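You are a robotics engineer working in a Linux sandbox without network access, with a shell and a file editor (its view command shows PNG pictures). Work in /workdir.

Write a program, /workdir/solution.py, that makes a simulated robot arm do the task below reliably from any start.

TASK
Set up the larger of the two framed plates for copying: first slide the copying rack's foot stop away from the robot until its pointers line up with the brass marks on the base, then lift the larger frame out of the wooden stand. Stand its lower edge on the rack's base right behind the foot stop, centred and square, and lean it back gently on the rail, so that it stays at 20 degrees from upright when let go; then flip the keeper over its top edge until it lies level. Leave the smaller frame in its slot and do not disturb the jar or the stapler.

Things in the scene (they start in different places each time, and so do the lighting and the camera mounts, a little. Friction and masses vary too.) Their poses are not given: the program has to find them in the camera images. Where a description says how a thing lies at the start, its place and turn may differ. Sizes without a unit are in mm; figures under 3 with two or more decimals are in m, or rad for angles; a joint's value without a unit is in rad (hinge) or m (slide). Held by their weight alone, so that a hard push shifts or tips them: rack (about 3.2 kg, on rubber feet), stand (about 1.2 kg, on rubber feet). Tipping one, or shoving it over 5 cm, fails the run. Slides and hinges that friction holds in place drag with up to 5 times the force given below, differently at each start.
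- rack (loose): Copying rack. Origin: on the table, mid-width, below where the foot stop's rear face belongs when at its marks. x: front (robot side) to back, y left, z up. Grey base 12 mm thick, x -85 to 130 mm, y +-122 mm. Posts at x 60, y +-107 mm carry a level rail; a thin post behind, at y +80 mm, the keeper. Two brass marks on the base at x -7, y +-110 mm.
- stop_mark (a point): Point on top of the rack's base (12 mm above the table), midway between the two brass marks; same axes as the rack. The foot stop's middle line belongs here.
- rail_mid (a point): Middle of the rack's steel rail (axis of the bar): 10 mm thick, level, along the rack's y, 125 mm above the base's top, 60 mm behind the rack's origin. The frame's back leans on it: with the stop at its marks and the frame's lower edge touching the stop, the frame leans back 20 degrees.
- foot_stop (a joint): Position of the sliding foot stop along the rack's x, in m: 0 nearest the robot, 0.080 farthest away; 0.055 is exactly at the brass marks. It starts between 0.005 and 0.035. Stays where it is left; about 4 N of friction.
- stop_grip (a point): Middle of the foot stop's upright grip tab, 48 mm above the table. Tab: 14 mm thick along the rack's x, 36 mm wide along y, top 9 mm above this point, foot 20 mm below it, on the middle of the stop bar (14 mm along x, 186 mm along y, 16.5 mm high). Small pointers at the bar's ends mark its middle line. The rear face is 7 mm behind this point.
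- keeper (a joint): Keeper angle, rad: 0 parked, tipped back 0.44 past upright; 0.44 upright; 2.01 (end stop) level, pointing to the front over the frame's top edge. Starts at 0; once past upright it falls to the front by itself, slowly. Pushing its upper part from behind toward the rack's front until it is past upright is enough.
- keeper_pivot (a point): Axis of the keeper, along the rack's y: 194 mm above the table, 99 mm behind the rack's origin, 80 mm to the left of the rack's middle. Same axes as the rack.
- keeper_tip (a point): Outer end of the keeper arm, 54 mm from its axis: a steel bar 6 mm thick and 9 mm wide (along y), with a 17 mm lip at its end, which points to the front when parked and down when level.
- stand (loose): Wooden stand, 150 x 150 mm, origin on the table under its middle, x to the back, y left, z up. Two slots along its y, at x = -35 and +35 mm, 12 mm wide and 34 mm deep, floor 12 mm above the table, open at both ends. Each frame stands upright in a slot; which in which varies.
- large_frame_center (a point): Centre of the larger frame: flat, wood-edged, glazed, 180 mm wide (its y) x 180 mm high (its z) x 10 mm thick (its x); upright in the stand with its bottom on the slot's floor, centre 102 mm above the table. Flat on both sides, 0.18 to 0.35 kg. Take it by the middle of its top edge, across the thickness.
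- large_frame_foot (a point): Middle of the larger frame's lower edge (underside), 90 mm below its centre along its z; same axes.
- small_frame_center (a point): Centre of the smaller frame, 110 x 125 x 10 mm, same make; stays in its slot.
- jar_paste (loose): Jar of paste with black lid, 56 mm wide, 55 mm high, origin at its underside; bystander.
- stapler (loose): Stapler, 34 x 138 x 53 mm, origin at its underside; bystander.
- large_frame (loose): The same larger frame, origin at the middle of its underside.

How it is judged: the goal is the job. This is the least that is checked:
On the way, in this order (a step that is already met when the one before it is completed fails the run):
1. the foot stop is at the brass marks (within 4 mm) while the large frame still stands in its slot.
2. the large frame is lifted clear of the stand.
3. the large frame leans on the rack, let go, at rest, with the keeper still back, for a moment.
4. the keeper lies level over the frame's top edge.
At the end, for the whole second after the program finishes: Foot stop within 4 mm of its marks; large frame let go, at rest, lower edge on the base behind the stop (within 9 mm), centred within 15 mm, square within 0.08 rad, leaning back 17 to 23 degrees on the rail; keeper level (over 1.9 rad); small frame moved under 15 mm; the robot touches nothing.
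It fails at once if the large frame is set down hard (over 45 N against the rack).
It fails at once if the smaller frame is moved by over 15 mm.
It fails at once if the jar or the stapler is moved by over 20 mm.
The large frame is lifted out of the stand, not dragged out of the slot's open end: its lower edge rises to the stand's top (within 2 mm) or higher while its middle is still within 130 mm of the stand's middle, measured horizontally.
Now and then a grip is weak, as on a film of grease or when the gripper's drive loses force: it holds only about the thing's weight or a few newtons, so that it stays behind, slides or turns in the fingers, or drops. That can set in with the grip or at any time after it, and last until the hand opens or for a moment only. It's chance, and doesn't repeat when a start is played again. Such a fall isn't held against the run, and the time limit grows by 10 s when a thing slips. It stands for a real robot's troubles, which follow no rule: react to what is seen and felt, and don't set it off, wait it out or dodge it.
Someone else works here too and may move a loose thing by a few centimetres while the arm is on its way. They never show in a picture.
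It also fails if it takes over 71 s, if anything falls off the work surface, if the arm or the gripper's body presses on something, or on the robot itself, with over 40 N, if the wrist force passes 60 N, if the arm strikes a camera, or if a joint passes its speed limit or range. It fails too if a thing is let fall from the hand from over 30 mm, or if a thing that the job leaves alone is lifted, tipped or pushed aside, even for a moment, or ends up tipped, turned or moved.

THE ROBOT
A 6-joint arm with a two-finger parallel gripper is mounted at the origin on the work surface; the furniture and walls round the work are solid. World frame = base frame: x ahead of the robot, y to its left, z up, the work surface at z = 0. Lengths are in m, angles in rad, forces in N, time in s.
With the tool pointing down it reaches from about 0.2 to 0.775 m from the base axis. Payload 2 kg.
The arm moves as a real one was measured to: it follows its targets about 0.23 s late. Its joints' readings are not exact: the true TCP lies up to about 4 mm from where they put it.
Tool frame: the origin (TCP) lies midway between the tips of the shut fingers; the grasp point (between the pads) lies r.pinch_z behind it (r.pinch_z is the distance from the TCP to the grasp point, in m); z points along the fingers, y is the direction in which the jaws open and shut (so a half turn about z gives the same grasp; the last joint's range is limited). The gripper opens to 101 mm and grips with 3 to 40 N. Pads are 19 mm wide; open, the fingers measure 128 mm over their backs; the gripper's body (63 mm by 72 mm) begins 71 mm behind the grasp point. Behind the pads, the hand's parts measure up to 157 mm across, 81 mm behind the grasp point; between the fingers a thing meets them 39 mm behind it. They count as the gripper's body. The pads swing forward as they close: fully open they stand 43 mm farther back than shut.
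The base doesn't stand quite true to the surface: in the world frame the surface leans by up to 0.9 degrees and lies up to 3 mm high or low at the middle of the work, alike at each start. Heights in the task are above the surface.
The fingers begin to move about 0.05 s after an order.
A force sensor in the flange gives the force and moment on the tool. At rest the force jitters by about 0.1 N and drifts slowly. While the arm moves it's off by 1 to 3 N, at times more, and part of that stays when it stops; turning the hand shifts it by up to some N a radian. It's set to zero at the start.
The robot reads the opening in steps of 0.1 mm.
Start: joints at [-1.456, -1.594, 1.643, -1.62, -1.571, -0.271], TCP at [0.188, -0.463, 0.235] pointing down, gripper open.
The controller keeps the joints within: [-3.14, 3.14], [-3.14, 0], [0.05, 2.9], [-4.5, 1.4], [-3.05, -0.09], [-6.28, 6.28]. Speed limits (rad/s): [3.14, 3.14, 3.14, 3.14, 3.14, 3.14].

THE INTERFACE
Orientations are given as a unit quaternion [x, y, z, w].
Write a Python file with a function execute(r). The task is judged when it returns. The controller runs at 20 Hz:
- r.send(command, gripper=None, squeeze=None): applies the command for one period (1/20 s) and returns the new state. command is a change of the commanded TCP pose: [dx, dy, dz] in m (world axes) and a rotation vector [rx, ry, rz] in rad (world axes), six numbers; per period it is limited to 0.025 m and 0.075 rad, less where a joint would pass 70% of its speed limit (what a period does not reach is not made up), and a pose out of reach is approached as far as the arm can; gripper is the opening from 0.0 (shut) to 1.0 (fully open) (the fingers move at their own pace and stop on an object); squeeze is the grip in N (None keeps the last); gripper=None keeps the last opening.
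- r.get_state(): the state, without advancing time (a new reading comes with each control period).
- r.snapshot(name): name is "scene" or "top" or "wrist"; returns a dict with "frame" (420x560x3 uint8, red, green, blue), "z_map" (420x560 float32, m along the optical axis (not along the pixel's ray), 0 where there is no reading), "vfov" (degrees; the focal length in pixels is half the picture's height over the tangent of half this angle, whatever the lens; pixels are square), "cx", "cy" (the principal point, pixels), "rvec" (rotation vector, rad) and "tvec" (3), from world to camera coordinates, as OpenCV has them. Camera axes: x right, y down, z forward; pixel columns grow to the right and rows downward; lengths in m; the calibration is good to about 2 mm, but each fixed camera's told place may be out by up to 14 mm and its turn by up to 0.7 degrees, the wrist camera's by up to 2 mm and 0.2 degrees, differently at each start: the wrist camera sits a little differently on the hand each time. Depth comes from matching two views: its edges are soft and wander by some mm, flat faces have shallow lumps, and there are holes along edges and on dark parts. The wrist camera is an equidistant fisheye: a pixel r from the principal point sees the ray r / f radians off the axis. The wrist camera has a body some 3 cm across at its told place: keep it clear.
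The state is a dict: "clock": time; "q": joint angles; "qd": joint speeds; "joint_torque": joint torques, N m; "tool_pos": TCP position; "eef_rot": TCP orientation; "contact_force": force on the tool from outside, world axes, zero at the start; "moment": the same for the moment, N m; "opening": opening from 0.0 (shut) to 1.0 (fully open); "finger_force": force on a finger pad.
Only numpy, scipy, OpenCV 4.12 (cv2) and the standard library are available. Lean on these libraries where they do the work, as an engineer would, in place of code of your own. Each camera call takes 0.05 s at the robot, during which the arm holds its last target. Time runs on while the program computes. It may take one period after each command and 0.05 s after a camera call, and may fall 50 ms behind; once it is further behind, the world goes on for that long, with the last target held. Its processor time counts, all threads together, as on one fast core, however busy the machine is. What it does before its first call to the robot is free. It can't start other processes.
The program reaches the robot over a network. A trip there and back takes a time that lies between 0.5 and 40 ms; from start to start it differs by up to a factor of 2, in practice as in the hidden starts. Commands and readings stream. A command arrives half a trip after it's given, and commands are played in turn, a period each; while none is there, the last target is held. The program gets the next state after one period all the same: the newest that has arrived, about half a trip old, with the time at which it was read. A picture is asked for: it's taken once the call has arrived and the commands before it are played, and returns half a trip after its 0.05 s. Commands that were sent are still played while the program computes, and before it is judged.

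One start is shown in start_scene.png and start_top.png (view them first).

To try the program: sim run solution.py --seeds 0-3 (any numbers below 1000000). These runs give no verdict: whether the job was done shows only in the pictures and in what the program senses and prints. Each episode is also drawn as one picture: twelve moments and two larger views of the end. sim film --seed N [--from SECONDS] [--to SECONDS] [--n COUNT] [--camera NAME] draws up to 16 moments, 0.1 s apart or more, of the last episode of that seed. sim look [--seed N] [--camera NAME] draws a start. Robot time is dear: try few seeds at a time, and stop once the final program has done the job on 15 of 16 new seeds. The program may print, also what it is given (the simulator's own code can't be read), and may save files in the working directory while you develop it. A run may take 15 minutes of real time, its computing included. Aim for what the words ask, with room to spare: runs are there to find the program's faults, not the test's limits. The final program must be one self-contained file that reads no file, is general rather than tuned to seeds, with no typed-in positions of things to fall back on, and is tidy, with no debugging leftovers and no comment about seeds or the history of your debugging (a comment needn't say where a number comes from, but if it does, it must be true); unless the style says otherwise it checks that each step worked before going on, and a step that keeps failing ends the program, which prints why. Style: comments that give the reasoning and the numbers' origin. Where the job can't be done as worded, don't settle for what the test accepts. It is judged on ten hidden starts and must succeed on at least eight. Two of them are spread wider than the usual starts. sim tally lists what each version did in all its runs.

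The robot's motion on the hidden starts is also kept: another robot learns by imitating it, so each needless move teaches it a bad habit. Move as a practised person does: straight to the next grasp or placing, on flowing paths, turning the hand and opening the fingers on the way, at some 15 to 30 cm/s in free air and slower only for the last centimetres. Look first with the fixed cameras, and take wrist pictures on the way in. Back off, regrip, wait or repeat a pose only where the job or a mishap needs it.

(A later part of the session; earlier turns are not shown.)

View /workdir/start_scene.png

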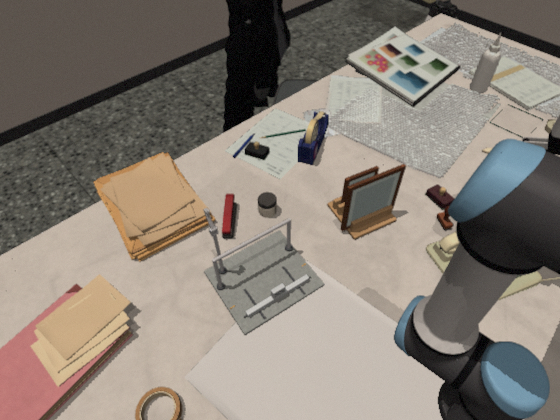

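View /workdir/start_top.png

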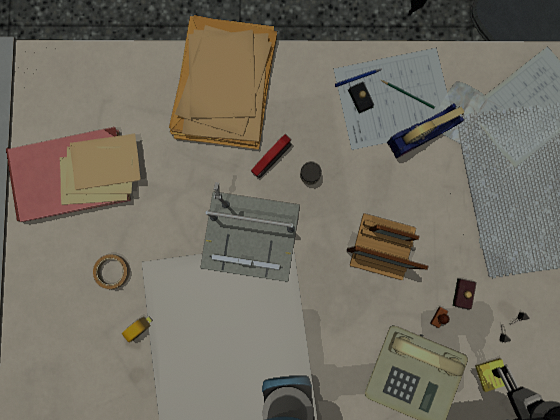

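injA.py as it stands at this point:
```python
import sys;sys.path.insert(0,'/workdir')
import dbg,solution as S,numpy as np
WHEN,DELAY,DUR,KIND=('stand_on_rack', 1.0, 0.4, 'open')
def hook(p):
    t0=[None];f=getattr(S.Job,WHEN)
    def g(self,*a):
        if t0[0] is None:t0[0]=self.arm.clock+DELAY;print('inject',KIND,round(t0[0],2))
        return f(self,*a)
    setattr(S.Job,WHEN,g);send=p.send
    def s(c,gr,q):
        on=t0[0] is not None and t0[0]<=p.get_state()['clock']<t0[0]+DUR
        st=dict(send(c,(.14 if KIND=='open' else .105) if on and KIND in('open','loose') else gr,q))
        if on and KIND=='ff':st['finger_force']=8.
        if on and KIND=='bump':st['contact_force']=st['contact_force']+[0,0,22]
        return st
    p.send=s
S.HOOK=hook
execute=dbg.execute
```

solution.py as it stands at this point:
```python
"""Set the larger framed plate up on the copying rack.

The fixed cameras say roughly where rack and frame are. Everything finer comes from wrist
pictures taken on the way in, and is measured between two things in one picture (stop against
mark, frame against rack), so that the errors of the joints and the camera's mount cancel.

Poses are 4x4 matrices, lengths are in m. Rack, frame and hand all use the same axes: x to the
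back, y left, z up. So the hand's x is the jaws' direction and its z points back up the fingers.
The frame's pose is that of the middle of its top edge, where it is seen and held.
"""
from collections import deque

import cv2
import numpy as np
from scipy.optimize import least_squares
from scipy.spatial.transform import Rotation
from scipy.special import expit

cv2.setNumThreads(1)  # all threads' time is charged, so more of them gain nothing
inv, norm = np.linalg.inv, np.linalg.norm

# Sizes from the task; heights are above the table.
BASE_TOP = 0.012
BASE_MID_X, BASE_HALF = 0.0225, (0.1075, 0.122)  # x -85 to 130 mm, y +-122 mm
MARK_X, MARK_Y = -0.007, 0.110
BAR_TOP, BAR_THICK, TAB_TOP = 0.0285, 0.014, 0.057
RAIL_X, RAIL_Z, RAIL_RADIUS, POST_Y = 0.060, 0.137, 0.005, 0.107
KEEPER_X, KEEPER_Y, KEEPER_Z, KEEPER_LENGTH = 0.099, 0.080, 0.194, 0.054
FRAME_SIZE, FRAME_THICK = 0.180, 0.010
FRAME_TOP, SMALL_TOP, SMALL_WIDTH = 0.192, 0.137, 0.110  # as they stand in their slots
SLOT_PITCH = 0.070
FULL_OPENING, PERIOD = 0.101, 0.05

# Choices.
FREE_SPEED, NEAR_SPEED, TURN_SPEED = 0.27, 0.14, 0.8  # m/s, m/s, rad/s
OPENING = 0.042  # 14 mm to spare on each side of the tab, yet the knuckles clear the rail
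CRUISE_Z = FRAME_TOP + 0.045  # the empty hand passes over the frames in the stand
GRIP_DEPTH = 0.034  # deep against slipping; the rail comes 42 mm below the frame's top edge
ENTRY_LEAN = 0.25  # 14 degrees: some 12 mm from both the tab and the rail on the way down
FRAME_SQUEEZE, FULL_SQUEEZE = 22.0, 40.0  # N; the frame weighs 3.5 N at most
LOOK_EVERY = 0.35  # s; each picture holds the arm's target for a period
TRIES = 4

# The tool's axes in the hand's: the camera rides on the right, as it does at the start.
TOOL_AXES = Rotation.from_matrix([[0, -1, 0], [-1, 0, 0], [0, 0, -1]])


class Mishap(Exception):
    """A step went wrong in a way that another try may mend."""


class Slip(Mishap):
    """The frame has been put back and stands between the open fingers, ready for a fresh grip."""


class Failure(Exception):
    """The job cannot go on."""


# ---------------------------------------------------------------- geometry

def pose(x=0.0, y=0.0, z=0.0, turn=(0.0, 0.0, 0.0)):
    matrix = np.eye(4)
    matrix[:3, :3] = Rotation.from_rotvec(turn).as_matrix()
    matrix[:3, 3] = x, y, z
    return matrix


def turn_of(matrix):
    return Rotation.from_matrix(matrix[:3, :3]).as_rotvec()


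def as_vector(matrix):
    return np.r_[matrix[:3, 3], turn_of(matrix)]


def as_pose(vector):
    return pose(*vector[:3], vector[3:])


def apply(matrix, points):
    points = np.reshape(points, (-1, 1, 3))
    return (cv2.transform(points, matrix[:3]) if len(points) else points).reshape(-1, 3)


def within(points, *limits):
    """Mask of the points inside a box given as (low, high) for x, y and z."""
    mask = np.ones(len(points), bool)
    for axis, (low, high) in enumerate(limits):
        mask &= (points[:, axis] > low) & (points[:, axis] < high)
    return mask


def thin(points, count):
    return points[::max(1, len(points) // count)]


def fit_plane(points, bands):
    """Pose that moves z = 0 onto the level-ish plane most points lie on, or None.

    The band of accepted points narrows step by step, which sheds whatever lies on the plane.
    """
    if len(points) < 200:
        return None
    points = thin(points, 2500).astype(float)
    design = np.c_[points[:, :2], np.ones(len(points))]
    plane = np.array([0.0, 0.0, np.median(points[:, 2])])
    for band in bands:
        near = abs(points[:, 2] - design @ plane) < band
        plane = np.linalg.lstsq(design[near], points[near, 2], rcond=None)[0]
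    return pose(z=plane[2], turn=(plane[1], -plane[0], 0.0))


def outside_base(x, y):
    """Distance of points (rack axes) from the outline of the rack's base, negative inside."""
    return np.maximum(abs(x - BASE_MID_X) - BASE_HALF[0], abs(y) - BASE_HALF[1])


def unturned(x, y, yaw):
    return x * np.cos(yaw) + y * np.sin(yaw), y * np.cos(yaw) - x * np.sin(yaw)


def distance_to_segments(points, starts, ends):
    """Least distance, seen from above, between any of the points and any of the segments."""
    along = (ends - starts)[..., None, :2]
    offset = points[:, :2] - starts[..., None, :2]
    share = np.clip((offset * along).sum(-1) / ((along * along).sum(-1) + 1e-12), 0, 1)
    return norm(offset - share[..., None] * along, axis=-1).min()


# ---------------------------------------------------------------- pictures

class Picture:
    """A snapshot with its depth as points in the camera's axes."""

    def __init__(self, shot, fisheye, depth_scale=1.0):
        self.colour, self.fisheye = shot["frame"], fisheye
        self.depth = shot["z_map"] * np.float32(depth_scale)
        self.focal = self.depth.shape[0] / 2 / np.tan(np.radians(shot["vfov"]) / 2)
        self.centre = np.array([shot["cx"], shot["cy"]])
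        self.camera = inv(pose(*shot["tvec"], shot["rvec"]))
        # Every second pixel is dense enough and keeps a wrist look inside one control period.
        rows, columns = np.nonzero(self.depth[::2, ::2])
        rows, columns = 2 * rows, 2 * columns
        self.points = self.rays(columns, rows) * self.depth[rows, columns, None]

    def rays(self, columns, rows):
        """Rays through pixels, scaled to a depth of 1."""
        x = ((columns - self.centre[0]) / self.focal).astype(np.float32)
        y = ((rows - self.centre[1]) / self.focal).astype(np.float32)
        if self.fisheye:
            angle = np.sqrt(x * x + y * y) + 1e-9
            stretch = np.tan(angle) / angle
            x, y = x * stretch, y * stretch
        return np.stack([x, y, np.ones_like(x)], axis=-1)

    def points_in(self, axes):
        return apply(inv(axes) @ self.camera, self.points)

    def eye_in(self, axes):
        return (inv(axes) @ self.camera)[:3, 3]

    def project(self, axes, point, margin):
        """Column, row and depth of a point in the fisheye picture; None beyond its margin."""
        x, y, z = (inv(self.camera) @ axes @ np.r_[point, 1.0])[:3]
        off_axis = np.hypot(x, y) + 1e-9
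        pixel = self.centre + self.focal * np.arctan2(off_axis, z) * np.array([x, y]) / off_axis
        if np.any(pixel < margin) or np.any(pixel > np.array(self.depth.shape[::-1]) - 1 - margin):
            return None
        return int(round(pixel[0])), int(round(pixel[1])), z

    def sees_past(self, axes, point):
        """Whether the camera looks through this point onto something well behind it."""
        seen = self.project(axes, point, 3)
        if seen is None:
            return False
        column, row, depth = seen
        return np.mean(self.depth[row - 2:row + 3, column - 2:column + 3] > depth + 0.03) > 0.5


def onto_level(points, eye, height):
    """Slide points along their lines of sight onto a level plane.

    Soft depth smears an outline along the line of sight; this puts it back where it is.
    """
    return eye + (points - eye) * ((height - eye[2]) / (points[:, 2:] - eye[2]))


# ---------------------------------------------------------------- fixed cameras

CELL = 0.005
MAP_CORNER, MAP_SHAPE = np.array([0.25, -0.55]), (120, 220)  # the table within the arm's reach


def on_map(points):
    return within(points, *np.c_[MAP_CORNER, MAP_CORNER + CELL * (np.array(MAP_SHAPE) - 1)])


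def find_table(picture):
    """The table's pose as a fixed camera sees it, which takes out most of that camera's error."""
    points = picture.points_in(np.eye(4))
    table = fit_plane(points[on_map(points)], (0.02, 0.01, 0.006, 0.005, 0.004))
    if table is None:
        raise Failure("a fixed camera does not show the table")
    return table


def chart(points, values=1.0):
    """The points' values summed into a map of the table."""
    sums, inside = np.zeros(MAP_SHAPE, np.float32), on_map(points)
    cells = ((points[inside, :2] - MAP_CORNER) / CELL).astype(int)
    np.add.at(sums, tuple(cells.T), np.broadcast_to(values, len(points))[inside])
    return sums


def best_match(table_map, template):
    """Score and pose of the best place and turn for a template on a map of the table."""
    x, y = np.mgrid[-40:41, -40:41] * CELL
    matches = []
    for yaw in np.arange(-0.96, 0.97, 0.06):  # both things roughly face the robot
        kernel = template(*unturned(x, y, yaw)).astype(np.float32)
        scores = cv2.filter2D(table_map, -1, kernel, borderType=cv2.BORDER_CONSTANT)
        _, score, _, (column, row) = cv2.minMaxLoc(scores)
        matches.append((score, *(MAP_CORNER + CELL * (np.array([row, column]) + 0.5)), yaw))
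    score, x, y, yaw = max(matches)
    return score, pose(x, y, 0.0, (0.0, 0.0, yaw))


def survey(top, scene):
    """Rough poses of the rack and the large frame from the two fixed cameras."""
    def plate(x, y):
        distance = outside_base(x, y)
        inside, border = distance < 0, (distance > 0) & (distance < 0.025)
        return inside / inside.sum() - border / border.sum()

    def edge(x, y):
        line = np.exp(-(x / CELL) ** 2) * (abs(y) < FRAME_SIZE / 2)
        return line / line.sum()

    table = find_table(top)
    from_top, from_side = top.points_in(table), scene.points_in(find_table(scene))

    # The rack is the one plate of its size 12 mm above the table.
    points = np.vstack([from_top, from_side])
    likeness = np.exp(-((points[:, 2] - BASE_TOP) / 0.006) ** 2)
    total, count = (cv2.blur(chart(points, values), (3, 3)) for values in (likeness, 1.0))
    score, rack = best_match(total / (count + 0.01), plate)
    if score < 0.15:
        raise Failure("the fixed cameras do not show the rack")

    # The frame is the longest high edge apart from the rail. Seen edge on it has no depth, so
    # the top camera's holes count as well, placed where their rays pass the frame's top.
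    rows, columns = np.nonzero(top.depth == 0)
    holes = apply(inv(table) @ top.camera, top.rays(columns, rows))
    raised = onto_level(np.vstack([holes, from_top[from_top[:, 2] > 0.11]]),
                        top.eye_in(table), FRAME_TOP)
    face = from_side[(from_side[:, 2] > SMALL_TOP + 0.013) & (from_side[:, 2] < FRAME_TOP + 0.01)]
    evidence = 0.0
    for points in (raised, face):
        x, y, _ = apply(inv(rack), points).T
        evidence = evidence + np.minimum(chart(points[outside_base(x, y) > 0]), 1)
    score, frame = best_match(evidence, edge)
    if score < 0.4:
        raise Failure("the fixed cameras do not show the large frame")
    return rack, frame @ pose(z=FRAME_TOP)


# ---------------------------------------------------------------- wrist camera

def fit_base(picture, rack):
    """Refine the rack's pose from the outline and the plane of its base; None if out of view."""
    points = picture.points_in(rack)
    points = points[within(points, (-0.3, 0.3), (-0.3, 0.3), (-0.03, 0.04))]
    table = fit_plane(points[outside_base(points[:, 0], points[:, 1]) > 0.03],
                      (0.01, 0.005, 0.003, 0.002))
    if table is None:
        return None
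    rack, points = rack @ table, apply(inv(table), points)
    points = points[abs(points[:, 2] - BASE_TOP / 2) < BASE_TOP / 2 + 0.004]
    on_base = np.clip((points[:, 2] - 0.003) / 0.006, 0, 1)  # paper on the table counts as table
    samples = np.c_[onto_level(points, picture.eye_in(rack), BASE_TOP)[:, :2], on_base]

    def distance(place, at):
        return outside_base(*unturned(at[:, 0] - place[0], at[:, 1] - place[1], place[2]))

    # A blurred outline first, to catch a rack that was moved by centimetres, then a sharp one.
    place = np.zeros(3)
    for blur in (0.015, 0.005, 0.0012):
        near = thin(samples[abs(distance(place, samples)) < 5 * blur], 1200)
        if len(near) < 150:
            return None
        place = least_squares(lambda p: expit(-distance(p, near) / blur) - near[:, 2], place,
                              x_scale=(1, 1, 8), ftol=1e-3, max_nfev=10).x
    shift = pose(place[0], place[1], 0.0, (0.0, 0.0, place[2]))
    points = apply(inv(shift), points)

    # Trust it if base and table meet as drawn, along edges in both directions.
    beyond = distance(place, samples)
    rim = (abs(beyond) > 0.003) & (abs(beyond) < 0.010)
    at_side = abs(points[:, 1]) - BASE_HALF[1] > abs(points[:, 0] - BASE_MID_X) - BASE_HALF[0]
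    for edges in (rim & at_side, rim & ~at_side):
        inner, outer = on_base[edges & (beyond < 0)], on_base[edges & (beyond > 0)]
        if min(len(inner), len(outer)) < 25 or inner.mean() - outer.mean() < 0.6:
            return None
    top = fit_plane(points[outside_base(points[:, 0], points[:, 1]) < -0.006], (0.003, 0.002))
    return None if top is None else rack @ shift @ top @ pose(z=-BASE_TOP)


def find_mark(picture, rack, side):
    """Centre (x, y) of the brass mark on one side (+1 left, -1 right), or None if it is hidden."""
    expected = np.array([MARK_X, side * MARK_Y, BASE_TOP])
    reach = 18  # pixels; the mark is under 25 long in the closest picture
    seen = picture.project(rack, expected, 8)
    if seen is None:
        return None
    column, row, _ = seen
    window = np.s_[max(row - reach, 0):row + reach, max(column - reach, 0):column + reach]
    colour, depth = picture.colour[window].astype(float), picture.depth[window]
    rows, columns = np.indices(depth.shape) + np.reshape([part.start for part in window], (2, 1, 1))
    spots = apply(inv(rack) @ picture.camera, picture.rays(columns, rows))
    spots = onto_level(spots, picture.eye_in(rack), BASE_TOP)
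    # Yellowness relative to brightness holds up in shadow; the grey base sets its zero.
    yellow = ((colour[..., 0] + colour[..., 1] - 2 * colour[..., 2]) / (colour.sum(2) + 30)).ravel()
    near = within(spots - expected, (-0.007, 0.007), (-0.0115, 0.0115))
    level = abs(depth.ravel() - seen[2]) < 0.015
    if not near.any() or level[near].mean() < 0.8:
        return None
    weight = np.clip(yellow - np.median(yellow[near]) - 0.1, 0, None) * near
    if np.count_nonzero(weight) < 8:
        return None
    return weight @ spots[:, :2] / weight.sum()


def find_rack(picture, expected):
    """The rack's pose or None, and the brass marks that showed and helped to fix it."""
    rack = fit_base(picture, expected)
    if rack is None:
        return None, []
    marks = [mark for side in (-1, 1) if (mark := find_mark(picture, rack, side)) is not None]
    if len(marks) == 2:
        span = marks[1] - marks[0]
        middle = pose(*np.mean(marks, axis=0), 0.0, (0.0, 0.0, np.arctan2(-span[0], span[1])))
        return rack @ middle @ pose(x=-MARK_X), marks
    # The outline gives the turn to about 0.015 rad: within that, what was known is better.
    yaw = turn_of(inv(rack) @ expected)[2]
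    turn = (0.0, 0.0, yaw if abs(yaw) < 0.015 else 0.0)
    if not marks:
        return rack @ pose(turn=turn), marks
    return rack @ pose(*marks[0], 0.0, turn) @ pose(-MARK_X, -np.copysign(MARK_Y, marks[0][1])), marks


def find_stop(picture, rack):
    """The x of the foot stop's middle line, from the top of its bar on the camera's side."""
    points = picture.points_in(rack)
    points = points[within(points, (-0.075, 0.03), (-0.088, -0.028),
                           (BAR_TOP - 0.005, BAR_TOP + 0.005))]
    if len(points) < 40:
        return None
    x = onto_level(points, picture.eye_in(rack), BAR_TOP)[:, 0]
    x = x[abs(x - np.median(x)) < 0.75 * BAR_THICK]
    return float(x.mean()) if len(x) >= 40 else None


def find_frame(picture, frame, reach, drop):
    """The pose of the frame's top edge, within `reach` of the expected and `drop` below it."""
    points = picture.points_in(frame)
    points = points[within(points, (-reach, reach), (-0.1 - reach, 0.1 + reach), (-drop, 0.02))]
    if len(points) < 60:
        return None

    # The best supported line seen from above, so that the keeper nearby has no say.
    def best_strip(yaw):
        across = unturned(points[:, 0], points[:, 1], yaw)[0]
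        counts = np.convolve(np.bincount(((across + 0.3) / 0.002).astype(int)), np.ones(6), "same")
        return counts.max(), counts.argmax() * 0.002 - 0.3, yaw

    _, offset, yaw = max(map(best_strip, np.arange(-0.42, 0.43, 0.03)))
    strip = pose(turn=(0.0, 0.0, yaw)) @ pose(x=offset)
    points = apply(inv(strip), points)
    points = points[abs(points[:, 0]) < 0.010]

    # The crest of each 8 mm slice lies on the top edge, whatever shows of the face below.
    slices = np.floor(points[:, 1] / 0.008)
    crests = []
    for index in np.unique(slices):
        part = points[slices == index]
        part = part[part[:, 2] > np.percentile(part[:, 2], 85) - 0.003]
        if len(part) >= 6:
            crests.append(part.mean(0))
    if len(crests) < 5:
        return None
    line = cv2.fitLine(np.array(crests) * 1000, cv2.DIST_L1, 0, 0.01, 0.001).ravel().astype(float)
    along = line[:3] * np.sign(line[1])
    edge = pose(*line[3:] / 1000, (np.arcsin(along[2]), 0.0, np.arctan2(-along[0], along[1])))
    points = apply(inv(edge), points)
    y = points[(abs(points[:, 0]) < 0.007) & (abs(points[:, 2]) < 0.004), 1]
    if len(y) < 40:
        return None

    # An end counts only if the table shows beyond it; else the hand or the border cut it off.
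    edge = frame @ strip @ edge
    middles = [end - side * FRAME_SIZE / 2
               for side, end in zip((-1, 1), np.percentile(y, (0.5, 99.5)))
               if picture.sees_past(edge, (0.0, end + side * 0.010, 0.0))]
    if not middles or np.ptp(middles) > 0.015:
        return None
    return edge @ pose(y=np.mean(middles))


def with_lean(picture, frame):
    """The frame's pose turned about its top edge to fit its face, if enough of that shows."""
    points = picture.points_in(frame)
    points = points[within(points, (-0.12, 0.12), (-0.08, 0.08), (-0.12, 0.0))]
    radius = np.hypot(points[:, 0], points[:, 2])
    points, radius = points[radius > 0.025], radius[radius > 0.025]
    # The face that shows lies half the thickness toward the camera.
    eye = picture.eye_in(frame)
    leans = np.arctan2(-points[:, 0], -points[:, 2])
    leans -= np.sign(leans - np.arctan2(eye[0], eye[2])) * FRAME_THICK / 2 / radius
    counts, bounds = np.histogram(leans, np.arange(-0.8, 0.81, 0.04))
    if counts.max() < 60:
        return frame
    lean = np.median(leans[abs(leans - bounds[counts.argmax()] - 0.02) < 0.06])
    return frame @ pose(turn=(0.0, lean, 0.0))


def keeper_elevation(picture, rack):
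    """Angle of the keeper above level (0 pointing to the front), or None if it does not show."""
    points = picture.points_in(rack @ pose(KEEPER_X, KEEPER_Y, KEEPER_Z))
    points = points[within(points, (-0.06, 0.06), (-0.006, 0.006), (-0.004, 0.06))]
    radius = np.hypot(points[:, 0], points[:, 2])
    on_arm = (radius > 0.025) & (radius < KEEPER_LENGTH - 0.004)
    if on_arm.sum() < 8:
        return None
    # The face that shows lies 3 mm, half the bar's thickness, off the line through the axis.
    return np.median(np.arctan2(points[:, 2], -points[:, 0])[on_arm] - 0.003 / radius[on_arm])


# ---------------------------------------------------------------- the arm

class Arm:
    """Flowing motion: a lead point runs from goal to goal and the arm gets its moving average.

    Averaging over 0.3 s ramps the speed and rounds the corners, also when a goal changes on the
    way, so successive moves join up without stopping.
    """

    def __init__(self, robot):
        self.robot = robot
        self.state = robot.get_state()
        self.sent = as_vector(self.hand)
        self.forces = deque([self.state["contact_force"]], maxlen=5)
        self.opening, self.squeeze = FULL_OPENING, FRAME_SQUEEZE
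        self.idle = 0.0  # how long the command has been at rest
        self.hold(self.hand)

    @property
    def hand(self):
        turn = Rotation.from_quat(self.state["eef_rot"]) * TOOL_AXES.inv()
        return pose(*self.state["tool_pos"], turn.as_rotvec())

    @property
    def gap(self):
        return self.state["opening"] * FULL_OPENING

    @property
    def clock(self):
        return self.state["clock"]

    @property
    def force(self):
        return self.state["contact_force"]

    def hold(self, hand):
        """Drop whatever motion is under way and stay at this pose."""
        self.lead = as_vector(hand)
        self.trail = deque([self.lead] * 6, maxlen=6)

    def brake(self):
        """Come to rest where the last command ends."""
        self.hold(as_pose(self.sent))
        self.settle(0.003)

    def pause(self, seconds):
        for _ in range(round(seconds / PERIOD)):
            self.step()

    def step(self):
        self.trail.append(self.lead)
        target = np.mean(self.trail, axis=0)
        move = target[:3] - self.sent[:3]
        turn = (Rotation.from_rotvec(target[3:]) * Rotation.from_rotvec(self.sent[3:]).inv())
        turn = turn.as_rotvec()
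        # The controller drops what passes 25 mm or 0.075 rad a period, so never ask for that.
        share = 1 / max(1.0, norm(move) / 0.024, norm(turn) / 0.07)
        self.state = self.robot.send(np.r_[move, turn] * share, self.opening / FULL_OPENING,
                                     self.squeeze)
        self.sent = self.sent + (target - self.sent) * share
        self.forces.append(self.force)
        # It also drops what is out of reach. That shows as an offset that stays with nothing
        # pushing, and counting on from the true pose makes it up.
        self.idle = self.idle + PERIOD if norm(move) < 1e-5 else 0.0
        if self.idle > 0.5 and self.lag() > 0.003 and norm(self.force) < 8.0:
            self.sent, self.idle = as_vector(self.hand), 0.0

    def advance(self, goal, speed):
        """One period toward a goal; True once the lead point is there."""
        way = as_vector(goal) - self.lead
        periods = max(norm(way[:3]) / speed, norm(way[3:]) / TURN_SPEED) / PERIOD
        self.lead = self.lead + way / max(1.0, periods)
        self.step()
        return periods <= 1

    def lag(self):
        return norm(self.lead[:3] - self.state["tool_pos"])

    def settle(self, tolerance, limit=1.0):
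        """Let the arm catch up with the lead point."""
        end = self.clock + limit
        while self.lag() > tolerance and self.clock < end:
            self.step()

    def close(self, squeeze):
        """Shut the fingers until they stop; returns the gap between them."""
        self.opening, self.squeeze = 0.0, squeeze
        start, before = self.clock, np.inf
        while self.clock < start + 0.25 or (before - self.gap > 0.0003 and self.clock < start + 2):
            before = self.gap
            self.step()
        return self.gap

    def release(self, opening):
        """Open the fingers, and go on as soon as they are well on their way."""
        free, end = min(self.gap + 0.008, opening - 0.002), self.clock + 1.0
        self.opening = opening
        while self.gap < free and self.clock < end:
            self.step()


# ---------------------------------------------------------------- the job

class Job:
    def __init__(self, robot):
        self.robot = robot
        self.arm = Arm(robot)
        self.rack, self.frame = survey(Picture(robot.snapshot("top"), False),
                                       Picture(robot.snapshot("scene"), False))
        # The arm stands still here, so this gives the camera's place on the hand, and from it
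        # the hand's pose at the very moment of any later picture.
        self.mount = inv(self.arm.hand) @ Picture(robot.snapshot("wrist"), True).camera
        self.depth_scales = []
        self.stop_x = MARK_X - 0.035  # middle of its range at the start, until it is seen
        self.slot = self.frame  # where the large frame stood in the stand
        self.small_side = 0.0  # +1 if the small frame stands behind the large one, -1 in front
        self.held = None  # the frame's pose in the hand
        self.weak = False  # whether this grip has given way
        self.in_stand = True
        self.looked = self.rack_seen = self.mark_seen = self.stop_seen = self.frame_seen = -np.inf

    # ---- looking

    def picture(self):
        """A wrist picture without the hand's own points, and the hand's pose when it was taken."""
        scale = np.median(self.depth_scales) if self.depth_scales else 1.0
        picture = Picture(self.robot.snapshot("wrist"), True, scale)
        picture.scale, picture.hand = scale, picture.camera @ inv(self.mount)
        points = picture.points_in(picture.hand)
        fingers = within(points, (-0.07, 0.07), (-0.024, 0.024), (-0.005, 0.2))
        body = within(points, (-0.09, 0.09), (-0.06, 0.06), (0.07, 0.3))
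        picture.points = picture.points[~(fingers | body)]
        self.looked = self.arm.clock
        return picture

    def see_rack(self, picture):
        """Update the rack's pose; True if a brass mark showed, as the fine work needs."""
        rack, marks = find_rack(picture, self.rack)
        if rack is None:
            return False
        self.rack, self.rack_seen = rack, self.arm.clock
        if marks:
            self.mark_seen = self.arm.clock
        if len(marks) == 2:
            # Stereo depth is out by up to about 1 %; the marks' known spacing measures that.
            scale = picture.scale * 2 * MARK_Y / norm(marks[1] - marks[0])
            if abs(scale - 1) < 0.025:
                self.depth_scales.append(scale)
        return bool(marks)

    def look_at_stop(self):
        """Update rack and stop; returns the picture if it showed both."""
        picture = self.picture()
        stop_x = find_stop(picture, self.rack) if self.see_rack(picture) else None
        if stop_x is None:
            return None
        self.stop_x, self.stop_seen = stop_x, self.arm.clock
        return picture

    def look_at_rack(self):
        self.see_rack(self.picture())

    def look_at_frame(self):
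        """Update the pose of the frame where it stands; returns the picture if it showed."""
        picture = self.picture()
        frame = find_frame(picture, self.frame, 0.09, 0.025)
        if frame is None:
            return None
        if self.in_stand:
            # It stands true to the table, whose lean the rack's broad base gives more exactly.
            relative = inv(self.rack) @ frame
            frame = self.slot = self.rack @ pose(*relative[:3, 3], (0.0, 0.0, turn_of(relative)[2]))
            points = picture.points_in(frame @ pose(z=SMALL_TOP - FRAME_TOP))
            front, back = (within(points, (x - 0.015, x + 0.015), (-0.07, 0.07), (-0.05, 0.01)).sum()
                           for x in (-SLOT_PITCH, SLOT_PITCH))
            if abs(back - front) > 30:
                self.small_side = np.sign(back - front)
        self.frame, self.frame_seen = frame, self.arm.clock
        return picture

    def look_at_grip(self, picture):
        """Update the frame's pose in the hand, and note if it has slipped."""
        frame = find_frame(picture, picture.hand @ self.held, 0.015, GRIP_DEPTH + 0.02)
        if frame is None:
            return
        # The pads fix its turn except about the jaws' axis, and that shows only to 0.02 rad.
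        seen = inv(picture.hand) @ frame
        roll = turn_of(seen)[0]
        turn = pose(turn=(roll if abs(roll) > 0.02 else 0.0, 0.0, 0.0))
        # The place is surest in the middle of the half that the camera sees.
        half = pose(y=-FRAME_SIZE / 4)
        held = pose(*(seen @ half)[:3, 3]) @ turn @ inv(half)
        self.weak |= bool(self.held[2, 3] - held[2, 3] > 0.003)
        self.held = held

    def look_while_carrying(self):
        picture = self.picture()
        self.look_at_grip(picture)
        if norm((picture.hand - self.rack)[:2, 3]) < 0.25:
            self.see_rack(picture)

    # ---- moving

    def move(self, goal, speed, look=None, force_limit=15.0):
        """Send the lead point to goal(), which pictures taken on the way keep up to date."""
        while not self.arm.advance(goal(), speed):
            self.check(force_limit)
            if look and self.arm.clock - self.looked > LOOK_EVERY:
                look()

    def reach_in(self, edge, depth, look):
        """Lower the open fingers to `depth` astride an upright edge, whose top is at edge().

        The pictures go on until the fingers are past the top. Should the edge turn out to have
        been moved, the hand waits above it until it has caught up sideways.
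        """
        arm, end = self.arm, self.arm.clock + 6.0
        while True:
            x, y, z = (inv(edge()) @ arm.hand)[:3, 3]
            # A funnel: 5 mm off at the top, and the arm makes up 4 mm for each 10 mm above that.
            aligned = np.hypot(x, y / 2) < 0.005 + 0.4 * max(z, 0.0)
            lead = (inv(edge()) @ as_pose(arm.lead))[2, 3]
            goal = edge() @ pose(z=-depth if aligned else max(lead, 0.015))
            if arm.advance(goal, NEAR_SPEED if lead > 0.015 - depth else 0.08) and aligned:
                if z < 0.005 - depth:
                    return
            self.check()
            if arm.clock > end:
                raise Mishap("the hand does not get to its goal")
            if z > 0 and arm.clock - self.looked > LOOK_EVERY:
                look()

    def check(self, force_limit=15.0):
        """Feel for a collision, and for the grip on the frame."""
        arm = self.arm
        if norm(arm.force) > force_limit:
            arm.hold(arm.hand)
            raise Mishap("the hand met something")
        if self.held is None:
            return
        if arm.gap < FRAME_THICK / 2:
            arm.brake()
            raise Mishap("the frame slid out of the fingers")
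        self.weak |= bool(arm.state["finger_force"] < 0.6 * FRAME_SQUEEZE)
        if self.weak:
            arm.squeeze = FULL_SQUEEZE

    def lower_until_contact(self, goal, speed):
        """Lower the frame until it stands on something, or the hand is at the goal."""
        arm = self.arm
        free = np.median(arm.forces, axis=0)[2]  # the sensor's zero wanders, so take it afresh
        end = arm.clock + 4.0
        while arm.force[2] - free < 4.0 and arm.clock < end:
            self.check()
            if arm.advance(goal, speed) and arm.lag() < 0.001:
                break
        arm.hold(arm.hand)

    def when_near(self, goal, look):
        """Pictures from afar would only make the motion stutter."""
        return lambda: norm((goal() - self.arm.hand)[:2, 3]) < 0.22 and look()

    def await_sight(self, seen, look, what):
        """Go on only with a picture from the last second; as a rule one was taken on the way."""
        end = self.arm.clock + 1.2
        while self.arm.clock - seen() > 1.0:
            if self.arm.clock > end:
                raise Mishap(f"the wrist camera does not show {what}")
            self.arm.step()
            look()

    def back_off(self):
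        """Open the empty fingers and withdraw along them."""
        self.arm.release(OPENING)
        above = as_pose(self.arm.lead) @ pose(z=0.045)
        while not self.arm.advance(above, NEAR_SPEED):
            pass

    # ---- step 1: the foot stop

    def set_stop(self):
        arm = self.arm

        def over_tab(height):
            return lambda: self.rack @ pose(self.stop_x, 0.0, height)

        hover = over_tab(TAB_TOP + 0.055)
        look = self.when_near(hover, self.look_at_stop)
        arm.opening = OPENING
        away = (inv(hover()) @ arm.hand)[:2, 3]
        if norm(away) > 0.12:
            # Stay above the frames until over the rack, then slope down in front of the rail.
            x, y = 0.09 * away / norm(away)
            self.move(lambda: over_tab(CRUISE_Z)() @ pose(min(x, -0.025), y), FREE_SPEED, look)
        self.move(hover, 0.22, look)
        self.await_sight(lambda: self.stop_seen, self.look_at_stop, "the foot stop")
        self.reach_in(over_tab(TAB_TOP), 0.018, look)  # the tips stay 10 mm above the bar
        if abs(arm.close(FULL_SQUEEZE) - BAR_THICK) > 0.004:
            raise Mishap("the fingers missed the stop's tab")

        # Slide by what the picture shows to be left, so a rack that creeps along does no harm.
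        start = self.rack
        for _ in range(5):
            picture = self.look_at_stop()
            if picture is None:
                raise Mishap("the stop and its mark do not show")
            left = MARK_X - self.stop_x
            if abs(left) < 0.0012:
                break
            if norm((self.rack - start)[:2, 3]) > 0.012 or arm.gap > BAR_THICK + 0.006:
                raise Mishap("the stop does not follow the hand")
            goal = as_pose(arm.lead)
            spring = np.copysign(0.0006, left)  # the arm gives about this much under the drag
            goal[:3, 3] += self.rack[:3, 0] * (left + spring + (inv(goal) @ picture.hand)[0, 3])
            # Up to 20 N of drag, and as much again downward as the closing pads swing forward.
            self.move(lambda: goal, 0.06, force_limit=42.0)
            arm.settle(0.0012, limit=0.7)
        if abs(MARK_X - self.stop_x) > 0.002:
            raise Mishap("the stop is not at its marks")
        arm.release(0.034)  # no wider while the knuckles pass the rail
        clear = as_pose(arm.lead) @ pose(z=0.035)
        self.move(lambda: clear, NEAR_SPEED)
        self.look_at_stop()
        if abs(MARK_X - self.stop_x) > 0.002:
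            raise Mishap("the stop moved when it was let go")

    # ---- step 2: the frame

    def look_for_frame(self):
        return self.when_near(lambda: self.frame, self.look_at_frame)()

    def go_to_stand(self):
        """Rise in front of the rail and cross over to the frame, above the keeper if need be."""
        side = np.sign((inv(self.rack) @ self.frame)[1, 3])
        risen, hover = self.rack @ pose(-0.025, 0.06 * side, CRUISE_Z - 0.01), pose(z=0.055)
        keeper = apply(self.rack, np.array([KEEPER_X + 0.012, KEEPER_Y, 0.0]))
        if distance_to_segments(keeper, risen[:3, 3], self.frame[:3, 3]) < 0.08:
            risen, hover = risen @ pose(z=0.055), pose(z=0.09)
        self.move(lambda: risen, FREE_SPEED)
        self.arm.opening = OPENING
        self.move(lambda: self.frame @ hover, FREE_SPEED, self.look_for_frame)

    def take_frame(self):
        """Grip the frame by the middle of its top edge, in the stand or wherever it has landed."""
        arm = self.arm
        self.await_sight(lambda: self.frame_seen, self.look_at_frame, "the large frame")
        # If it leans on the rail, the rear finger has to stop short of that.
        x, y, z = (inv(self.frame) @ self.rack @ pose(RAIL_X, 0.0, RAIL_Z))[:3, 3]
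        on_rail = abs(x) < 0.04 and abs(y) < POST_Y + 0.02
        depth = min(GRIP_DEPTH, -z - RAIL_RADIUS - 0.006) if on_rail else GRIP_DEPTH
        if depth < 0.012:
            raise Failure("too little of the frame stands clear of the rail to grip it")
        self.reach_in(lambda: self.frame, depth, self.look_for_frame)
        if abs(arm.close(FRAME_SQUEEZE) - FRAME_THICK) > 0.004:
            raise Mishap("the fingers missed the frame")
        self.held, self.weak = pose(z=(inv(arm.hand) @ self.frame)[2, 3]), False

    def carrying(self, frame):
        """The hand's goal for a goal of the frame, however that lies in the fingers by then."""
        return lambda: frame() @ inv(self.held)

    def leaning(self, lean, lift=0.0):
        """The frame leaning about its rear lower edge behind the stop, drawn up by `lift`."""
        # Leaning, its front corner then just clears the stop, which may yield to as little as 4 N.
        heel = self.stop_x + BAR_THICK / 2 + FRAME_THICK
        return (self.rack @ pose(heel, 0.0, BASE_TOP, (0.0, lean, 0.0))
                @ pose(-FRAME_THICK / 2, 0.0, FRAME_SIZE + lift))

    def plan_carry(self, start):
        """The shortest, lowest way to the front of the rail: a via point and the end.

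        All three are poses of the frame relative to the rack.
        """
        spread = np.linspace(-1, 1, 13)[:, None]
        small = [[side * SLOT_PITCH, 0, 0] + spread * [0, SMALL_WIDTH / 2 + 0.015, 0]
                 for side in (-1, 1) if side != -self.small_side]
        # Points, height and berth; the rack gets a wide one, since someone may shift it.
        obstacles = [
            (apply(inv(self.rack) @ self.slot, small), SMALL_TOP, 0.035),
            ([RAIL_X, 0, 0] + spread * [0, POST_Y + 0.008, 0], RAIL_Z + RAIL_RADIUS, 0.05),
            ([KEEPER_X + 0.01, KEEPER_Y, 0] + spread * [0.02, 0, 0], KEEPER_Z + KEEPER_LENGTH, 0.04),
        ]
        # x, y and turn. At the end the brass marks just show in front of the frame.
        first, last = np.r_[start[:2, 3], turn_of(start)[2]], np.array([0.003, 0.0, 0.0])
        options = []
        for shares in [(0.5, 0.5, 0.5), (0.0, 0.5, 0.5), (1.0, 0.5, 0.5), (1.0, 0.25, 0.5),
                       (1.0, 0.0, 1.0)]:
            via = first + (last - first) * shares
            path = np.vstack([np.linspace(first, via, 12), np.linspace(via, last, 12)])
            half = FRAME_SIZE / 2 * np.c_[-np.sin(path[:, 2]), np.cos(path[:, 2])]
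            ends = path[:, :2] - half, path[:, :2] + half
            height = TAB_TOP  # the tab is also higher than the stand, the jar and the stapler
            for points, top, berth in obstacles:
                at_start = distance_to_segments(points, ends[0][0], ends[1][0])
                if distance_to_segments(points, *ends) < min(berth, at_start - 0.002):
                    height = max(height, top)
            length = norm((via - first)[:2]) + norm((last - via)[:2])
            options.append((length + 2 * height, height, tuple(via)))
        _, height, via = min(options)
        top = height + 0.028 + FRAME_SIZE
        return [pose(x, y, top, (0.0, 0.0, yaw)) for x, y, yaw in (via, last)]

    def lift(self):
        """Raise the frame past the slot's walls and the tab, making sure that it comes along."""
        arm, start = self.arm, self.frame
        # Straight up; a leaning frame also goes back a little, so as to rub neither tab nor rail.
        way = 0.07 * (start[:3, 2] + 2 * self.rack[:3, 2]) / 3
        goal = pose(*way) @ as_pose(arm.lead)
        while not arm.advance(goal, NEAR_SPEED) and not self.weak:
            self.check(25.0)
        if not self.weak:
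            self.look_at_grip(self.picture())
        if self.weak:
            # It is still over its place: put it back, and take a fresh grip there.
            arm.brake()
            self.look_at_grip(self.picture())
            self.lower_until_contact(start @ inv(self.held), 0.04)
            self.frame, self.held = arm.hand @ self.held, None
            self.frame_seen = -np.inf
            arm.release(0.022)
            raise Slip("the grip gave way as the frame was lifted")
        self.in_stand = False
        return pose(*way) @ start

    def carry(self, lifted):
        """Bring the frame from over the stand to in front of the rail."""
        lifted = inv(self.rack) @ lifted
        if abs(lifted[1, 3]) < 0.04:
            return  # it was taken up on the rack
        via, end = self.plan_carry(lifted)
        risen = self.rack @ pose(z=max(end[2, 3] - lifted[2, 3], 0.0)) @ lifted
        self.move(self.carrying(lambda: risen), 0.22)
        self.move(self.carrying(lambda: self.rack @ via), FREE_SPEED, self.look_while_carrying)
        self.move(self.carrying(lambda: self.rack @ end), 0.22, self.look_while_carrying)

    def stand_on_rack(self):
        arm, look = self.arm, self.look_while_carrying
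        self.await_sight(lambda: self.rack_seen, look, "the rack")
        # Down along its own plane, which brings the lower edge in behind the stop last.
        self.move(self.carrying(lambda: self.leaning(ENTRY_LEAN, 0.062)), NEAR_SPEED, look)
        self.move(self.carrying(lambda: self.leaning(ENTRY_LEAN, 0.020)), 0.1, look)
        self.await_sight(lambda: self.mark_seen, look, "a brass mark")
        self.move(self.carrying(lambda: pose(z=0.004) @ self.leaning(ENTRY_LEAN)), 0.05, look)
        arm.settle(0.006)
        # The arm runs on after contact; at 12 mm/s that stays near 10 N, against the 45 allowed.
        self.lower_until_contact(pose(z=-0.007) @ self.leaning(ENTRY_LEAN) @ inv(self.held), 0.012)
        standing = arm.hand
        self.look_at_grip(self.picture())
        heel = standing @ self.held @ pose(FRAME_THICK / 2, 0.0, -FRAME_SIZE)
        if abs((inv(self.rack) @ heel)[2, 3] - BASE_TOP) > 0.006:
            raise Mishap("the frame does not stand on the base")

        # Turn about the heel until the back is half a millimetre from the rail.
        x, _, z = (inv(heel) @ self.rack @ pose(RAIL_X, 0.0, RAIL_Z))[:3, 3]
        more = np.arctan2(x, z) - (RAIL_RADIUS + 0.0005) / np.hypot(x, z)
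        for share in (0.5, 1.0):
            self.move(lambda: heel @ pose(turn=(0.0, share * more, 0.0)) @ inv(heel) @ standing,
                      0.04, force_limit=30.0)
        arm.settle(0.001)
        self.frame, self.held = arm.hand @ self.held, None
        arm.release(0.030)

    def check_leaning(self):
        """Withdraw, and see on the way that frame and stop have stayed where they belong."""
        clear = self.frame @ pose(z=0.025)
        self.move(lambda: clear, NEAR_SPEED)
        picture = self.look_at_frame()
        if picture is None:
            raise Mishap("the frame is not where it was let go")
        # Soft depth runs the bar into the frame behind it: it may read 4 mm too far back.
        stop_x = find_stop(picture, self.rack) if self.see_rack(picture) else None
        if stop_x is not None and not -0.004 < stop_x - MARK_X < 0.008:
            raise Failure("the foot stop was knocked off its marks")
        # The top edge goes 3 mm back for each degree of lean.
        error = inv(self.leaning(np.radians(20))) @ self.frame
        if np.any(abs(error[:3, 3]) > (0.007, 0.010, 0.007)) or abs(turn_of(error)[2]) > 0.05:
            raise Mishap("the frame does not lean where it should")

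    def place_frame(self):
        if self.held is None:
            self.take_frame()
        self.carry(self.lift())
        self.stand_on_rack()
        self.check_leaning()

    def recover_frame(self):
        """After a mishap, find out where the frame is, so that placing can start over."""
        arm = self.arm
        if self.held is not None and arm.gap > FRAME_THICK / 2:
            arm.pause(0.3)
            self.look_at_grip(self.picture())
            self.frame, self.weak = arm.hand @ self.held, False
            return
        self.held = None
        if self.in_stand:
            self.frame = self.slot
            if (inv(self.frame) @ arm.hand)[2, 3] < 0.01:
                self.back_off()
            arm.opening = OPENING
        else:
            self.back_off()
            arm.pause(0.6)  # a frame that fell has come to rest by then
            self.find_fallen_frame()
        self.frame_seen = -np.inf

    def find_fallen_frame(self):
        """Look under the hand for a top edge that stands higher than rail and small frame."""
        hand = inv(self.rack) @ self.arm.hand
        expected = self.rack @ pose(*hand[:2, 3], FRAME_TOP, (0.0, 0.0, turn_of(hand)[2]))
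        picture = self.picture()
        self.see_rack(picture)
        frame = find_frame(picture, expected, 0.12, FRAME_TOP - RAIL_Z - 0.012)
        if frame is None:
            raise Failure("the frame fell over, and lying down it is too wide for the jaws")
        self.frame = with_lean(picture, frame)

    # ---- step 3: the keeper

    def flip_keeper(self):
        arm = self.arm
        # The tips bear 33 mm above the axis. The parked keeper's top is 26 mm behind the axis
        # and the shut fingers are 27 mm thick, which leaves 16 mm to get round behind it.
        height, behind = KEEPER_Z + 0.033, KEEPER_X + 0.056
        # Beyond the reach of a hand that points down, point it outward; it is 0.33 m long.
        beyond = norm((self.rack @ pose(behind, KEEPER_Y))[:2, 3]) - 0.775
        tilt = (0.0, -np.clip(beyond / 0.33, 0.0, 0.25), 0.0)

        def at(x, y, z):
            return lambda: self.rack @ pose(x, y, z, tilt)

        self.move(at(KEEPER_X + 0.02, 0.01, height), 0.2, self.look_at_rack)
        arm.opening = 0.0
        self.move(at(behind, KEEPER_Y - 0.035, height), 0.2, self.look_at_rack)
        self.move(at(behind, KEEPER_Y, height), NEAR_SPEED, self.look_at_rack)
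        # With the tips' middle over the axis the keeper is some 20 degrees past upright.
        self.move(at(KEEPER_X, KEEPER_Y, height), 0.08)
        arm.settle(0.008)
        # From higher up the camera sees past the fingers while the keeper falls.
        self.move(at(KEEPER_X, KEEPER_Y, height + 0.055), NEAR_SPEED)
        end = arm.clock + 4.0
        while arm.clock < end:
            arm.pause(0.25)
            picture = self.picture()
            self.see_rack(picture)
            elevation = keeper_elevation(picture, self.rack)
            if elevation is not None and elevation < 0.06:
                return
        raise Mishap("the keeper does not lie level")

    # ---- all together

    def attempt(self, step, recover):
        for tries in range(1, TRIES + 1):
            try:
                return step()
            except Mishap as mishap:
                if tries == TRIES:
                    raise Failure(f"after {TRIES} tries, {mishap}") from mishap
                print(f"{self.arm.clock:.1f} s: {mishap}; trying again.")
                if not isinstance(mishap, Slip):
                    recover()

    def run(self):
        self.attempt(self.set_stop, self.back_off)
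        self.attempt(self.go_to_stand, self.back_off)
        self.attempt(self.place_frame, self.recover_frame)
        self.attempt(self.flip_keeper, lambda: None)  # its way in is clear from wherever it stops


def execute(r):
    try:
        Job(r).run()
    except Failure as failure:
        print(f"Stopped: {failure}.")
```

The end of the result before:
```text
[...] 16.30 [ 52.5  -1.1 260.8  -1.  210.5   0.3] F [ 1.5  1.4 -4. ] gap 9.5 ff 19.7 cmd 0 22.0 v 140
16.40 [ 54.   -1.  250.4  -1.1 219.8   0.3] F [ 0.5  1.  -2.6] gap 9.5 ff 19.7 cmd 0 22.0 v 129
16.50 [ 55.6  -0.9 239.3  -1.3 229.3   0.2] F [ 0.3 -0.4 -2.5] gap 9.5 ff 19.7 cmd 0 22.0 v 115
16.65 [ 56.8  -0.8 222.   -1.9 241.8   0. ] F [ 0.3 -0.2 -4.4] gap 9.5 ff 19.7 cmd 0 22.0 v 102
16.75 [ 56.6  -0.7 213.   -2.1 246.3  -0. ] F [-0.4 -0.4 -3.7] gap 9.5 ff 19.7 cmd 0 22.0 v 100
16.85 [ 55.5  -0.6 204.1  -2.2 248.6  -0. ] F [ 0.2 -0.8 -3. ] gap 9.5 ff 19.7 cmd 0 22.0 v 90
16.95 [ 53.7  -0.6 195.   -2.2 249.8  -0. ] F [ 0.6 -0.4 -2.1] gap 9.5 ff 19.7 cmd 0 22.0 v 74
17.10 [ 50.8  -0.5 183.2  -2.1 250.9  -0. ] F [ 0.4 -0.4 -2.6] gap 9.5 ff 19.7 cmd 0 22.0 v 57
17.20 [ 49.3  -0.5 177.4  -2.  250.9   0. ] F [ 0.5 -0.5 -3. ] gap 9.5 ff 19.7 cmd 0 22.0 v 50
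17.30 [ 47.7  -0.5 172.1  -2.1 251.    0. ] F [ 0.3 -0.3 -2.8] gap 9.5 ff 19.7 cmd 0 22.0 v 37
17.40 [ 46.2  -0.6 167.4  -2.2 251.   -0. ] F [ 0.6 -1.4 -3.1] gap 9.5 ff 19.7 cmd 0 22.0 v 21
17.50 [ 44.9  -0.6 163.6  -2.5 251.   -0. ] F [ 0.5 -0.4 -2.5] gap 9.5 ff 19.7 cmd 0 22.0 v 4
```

```bash
cd /workdir; python3 - <<'E'
s=open('solution.py').read()
def rep(a,b):
    global s
    assert s.count(a)==1,(s.count(a),a)
    s=s.replace(a,b)
def cut(a,b,new):
    global s
    i=s.index(a);j=s.index(b,i) if b else len(s)
    s=s[:i]+new+s[j:]
cut('    def brake(self)','    def pause','''    def brake(self):
        """Stop where the last command ends, but go no lower than the hand is now."""
        here = as_pose(self.sent)
        here[2, 3] = max(here[2, 3], self.hand[2, 3])
        self.hold(here)

''')
rep("FRAME_SQUEEZE, FULL_SQUEEZE = 22.0, 40.0  # N; the frame weighs 3.5 N at most","# The frame weighs 3.5 N at most; held with 20 N it should slide before it presses with 45 N.\nFRAME_SQUEEZE, FULL_SQUEEZE = 20.0, 40.0")
cut('    def reach_in','    def when_near','''    def reach_in(self, edge, depth, look):
        """Lower the open fingers to `depth` astride an upright edge, whose top is at edge().

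        The pictures go on until the fingers are past the top. Should the edge turn out to have
        been moved, the hand stays above it until it has caught up sideways.
        """
        arm, end = self.arm, self.arm.clock + 6.0
        while True:
            hand, lead = ((inv(edge()) @ at)[:3, 3] for at in (arm.hand, as_pose(arm.lead)))
            hand_off, lead_off = (np.hypot(at[0], at[1] / 2) for at in (hand, lead))
            # A funnel: 6 mm off at the top, and the arm makes up 4 mm for each 10 mm above that.
            if hand_off > 0.006 + 0.4 * max(hand[2], 0.0):
                arm.advance(edge() @ pose(z=max(lead[2], 0.02)), NEAR_SPEED)
            elif lead_off > 0.005 and lead[2] > 0:
                arm.advance(edge() @ pose(z=0.02), NEAR_SPEED)
            else:
                speed = NEAR_SPEED if lead[2] > 0.015 - depth else 0.08
                if arm.advance(edge() @ pose(z=-depth), speed) and hand[2] < 0.006 - depth:
                    return
            self.check()
            if arm.clock > end:
                raise Mishap("the hand does not get to its goal")
            if hand[2] > 0:
                self.now_and_then(look)

    def check(self, force_limit=15.0):
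        """Feel for a collision, and for the grip on the frame."""
        arm = self.arm
        if norm(arm.force) > force_limit:
            arm.hold(arm.hand)
            raise Mishap("the hand met something")
        if self.held is None:
            return
        if arm.gap < 0.7 * FRAME_THICK:
            arm.brake()
            arm.opening = OPENING  # shut fingers could run onto the fallen frame's edge
            raise Mishap("the frame slid out of the fingers")
        # A sound grip keeps some 95 % of the force it closed with.
        self.weak |= bool(arm.state["finger_force"] < 0.85 * self.grip_force)

    def lower_until_contact(self, frame, speed):
        """Lower the frame toward the pose frame() until it is felt to stand on something."""
        arm = self.arm
        free = np.median(arm.forces, axis=0)[2]  # the sensor's zero wanders, so take it afresh
        goal, end = frame() @ inv(self.held), arm.clock + 5.0
        while arm.force[2] - free < 4.0 and arm.clock < end:
            self.check()
            if arm.advance(goal, speed) and arm.lag() < 0.001:
                break
        arm.hold(arm.hand)

    def now_and_then(self, look):
        if look and self.arm.clock - self.looked > LOOK_EVERY:
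            look()

''')
rep('''    def lower_until_contact(self, frame, speed):
        """Lower the frame toward the pose frame() until it is felt to stand on something."""''','''    def lower_until_contact(self, frame, speed):
        """Lower the frame toward a pose until it is felt to stand on something."""''')
rep("goal, end = frame() @ inv(self.held)","goal, end = frame @ inv(self.held)")
rep('''            if look and self.arm.clock - self.looked > LOOK_EVERY:
                look()

    def reach_in''','''            self.now_and_then(look)

    def reach_in''')
rep('''        self.weak = False  # whether this grip has given way
''','''        self.grip_force, self.weak = 0.0, False  # its force at first; whether it has given way
''')
rep('''        self.held, self.weak = pose(z=(inv(arm.hand) @ self.frame)[2, 3]), False
''','''        self.held = pose(z=(inv(arm.hand) @ self.frame)[2, 3])
        self.grip_force, self.weak = min(arm.state["finger_force"], FRAME_SQUEEZE), False
''')
rep('''        self.look_at_grip(picture)
        if norm(''','''        self.look_at_grip(picture)
        if self.weak:
            self.arm.squeeze = FULL_SQUEEZE
        if norm(''')
cut('        while not arm.advance(goal, NEAR_SPEED) and not self.weak','            self.frame, self.held = arm.hand @ self.held, None\n            self.frame_seen','''        there = False
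        while not (there or self.weak):
            there = arm.advance(goal, NEAR_SPEED)
            self.check(25.0)
        if not self.weak:
            self.look_at_grip(self.picture())
        if self.weak:
            # It is still over its place: put it back, and take a fresh grip there.
            arm.brake()
            arm.settle(0.004)
            self.look_at_grip(self.picture())
            self.lower_until_contact(start, 0.025)
''')
cut('    def stand_on_rack','        standing = arm.hand','''    def set_down(self):
        """Lower the frame along its own plane, which brings its edge in behind the stop last."""
        arm, look = self.arm, self.look_while_carrying
        self.await_sight(lambda: self.rack_seen, look, "the rack")
        self.move(self.carrying(lambda: self.leaning(ENTRY_LEAN, 0.062)), NEAR_SPEED, look)
        # Briskly only while the grip is sound: a frame that has slid meets the base too soon.
        for height, lift, speed in ((0.0, 0.022, 0.09), (0.004, 0.0, 0.05)):
            goal = self.carrying(lambda: pose(z=height) @ self.leaning(ENTRY_LEAN, lift))
            while not self.weak and not arm.advance(goal(), speed):
                self.check()
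                self.now_and_then(look)
        if self.weak:
            arm.brake()
            arm.settle(0.004)
            look()
            lift = (inv(self.leaning(ENTRY_LEAN)) @ as_pose(arm.lead) @ self.held)[2, 3]
            self.move(self.carrying(lambda: self.leaning(ENTRY_LEAN, lift)), 0.05)
        self.await_sight(lambda: self.mark_seen, look, "a brass mark")
        arm.settle(0.006)
        # The arm runs on after contact, by about 1 N for each mm/s, against the 45 N allowed.
        self.lower_until_contact(pose(z=-0.007) @ self.leaning(ENTRY_LEAN),
                                 0.02 if self.weak else 0.012)

    def lean_back(self):
        arm = self.arm
''')
rep("        self.stand_on_rack()\n","        self.set_down()\n        self.lean_back()\n")
rep('''            self.frame, self.weak = arm.hand @ self.held, False
            return
''','''            self.frame, self.weak = arm.hand @ self.held, False
            return
''')
rep('''        way = 0.07 * (start[:3, 2] + 2 * self.rack[:3, 2]) / 3
''','''        foot = (inv(self.rack) @ start @ pose(z=-FRAME_SIZE))[2, 3]
        way = max(TAB_TOP + 0.025 - foot, 0.015) * (start[:3, 2] + 2 * self.rack[:3, 2]) / 3
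''')
rep('''        if self.weak:
            # It is still over''','''        if self.weak and foot < TAB_TOP:
            # It is still over''')
open('solution.py','w').write(s)
d=open('dbg.py').read().replace("'stand_on_rack'","'set_down','lean_back'");open('dbg.py','w').write(d)
import re
T=open('injA.py').read()
for k,v in dict(A=('set_down',1.0,.2,'open'),B=('set_down',.4,.3,'open'),C=('carry',.8,.1,'loose'),D=('lift',.35,.3,'ff'),F=('set_down',.8,.2,'ff'),G=('set_down',1.3,.15,'open')).items():open(f'inj{k}.py','w').write(re.sub(r'KIND=\(.*\)\n','KIND=%r\n'%(v,),T,1))
E
i=124; for k in A B C D F G; do sim run inj$k.py --seeds $i | grep -v '^1 run'; i=$((i+1)); done
```

```text
seed 124: ran (25.36 s, 0.11 s of it while the program computed)
  peaks (forces smoothed over 0.04 s; joint_speed as a share of its limit): {'wrist_N': 22.47, 'joint_speed': 0.32}
  printed:
    inject open 12.68
    13.1 s: the frame slid out of the fingers; trying again.
    saved 466_205 scale 1.0009 stop -7.2 frame [ 65.1  -0.2 182.3   4.7 335.5   1.1]
seed 124 drawn, picture: /workdir/pics/film_74_124.png
seed 125: ran (29.57 s, 0.17 s of it while the program computed)
  peaks (forces smoothed over 0.04 s; joint_speed as a share of its limit): {'wrist_N': 19.23, 'joint_speed': 0.35}; upsets: ['rack was moved 32 mm at 2.3 s']
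  printed:
    11.7 s: the grip gave way as the frame was lifted; trying again.
    inject open 16.64
    17.1 s: the frame slid out of the fingers; trying again.
    saved 609_-128 scale 1.0003 stop -7.2 frame [ 65.6   0.6 182.9   0.9 331.1  -3.4]
seed 125 drawn, picture: /workdir/pics/film_75_125.png
seed 126: ran (20.82 s, 0.11 s of it while the program computed)
  peaks (forces smoothed over 0.04 s; joint_speed as a share of its limit): {'wrist_N': 14.79, 'joint_speed': 0.3}; upsets: ['rack was moved 18 mm at 2.0 s']
  printed:
    inject loose 10.33
    10.5 s: the frame slid out of the fingers; trying again.
    17.5 s: the frame does not stand on the base; trying again.
    18.1 s: the grip gave way as the frame was lifted; trying again.
    Stopped: after 4 tries, the wrist camera does not show the large frame.
    saved 520_-202 scale 0.9964 stop -6.9 frame [ 50.    0.1 181.8   0.  250.1   0. ]
seed 126 drawn, picture: /workdir/pics/film_76_126.png
seed 127: ran (23.91 s, 0.16 s of it while the program computed)
  peaks (forces smoothed over 0.04 s; joint_speed as a share of its limit): {'wrist_N': 31.37, 'joint_speed': 0.29}
  printed:
    inject ff 9.62
    10.6 s: the grip gave way as the frame was lifted; trying again.
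    12.8 s: the grip gave way as the frame was lifted; trying again.
    19.4 s: the frame is not where it was let go; trying again.
    Stopped: after 4 tries, the fingers missed the frame.
    saved 553_-130 scale 1.0024 stop -7.5 frame [ 65.    0.6 184.3   2.1 146.1  -0.8]
seed 127 drawn, picture: /workdir/pics/film_77_127.png
seed 128: ran (26.76 s, 0.1 s of it while the program computed)
  peaks (forces smoothed over 0.04 s; joint_speed as a share of its limit): {'wrist_N': 18.08, 'joint_speed': 0.33}
  printed:
    inject ff 14.28
    saved 460_206 scale 0.9978 stop -7.0 frame [ 64.9  -2.1 184.6   9.9 325.3   5.6]
seed 128 drawn, picture: /workdir/pics/film_78_128.png
seed 129: ran (21.48 s, 0.15 s of it while the program computed)
  peaks (forces smoothed over 0.04 s; joint_speed as a share of its limit): {'wrist_N': 20.55, 'joint_speed': 0.28}
  printed:
    inject open 14.37
    saved 548_155 scale 0.994 stop -7.5 frame [ 65.1  -3.2 182.3   2.2 352.6   1.5]
seed 129 drawn, picture: /workdir/pics/film_79_129.png
<stdin>:152: DeprecationWarning: 'count' is passed as positional argument
```

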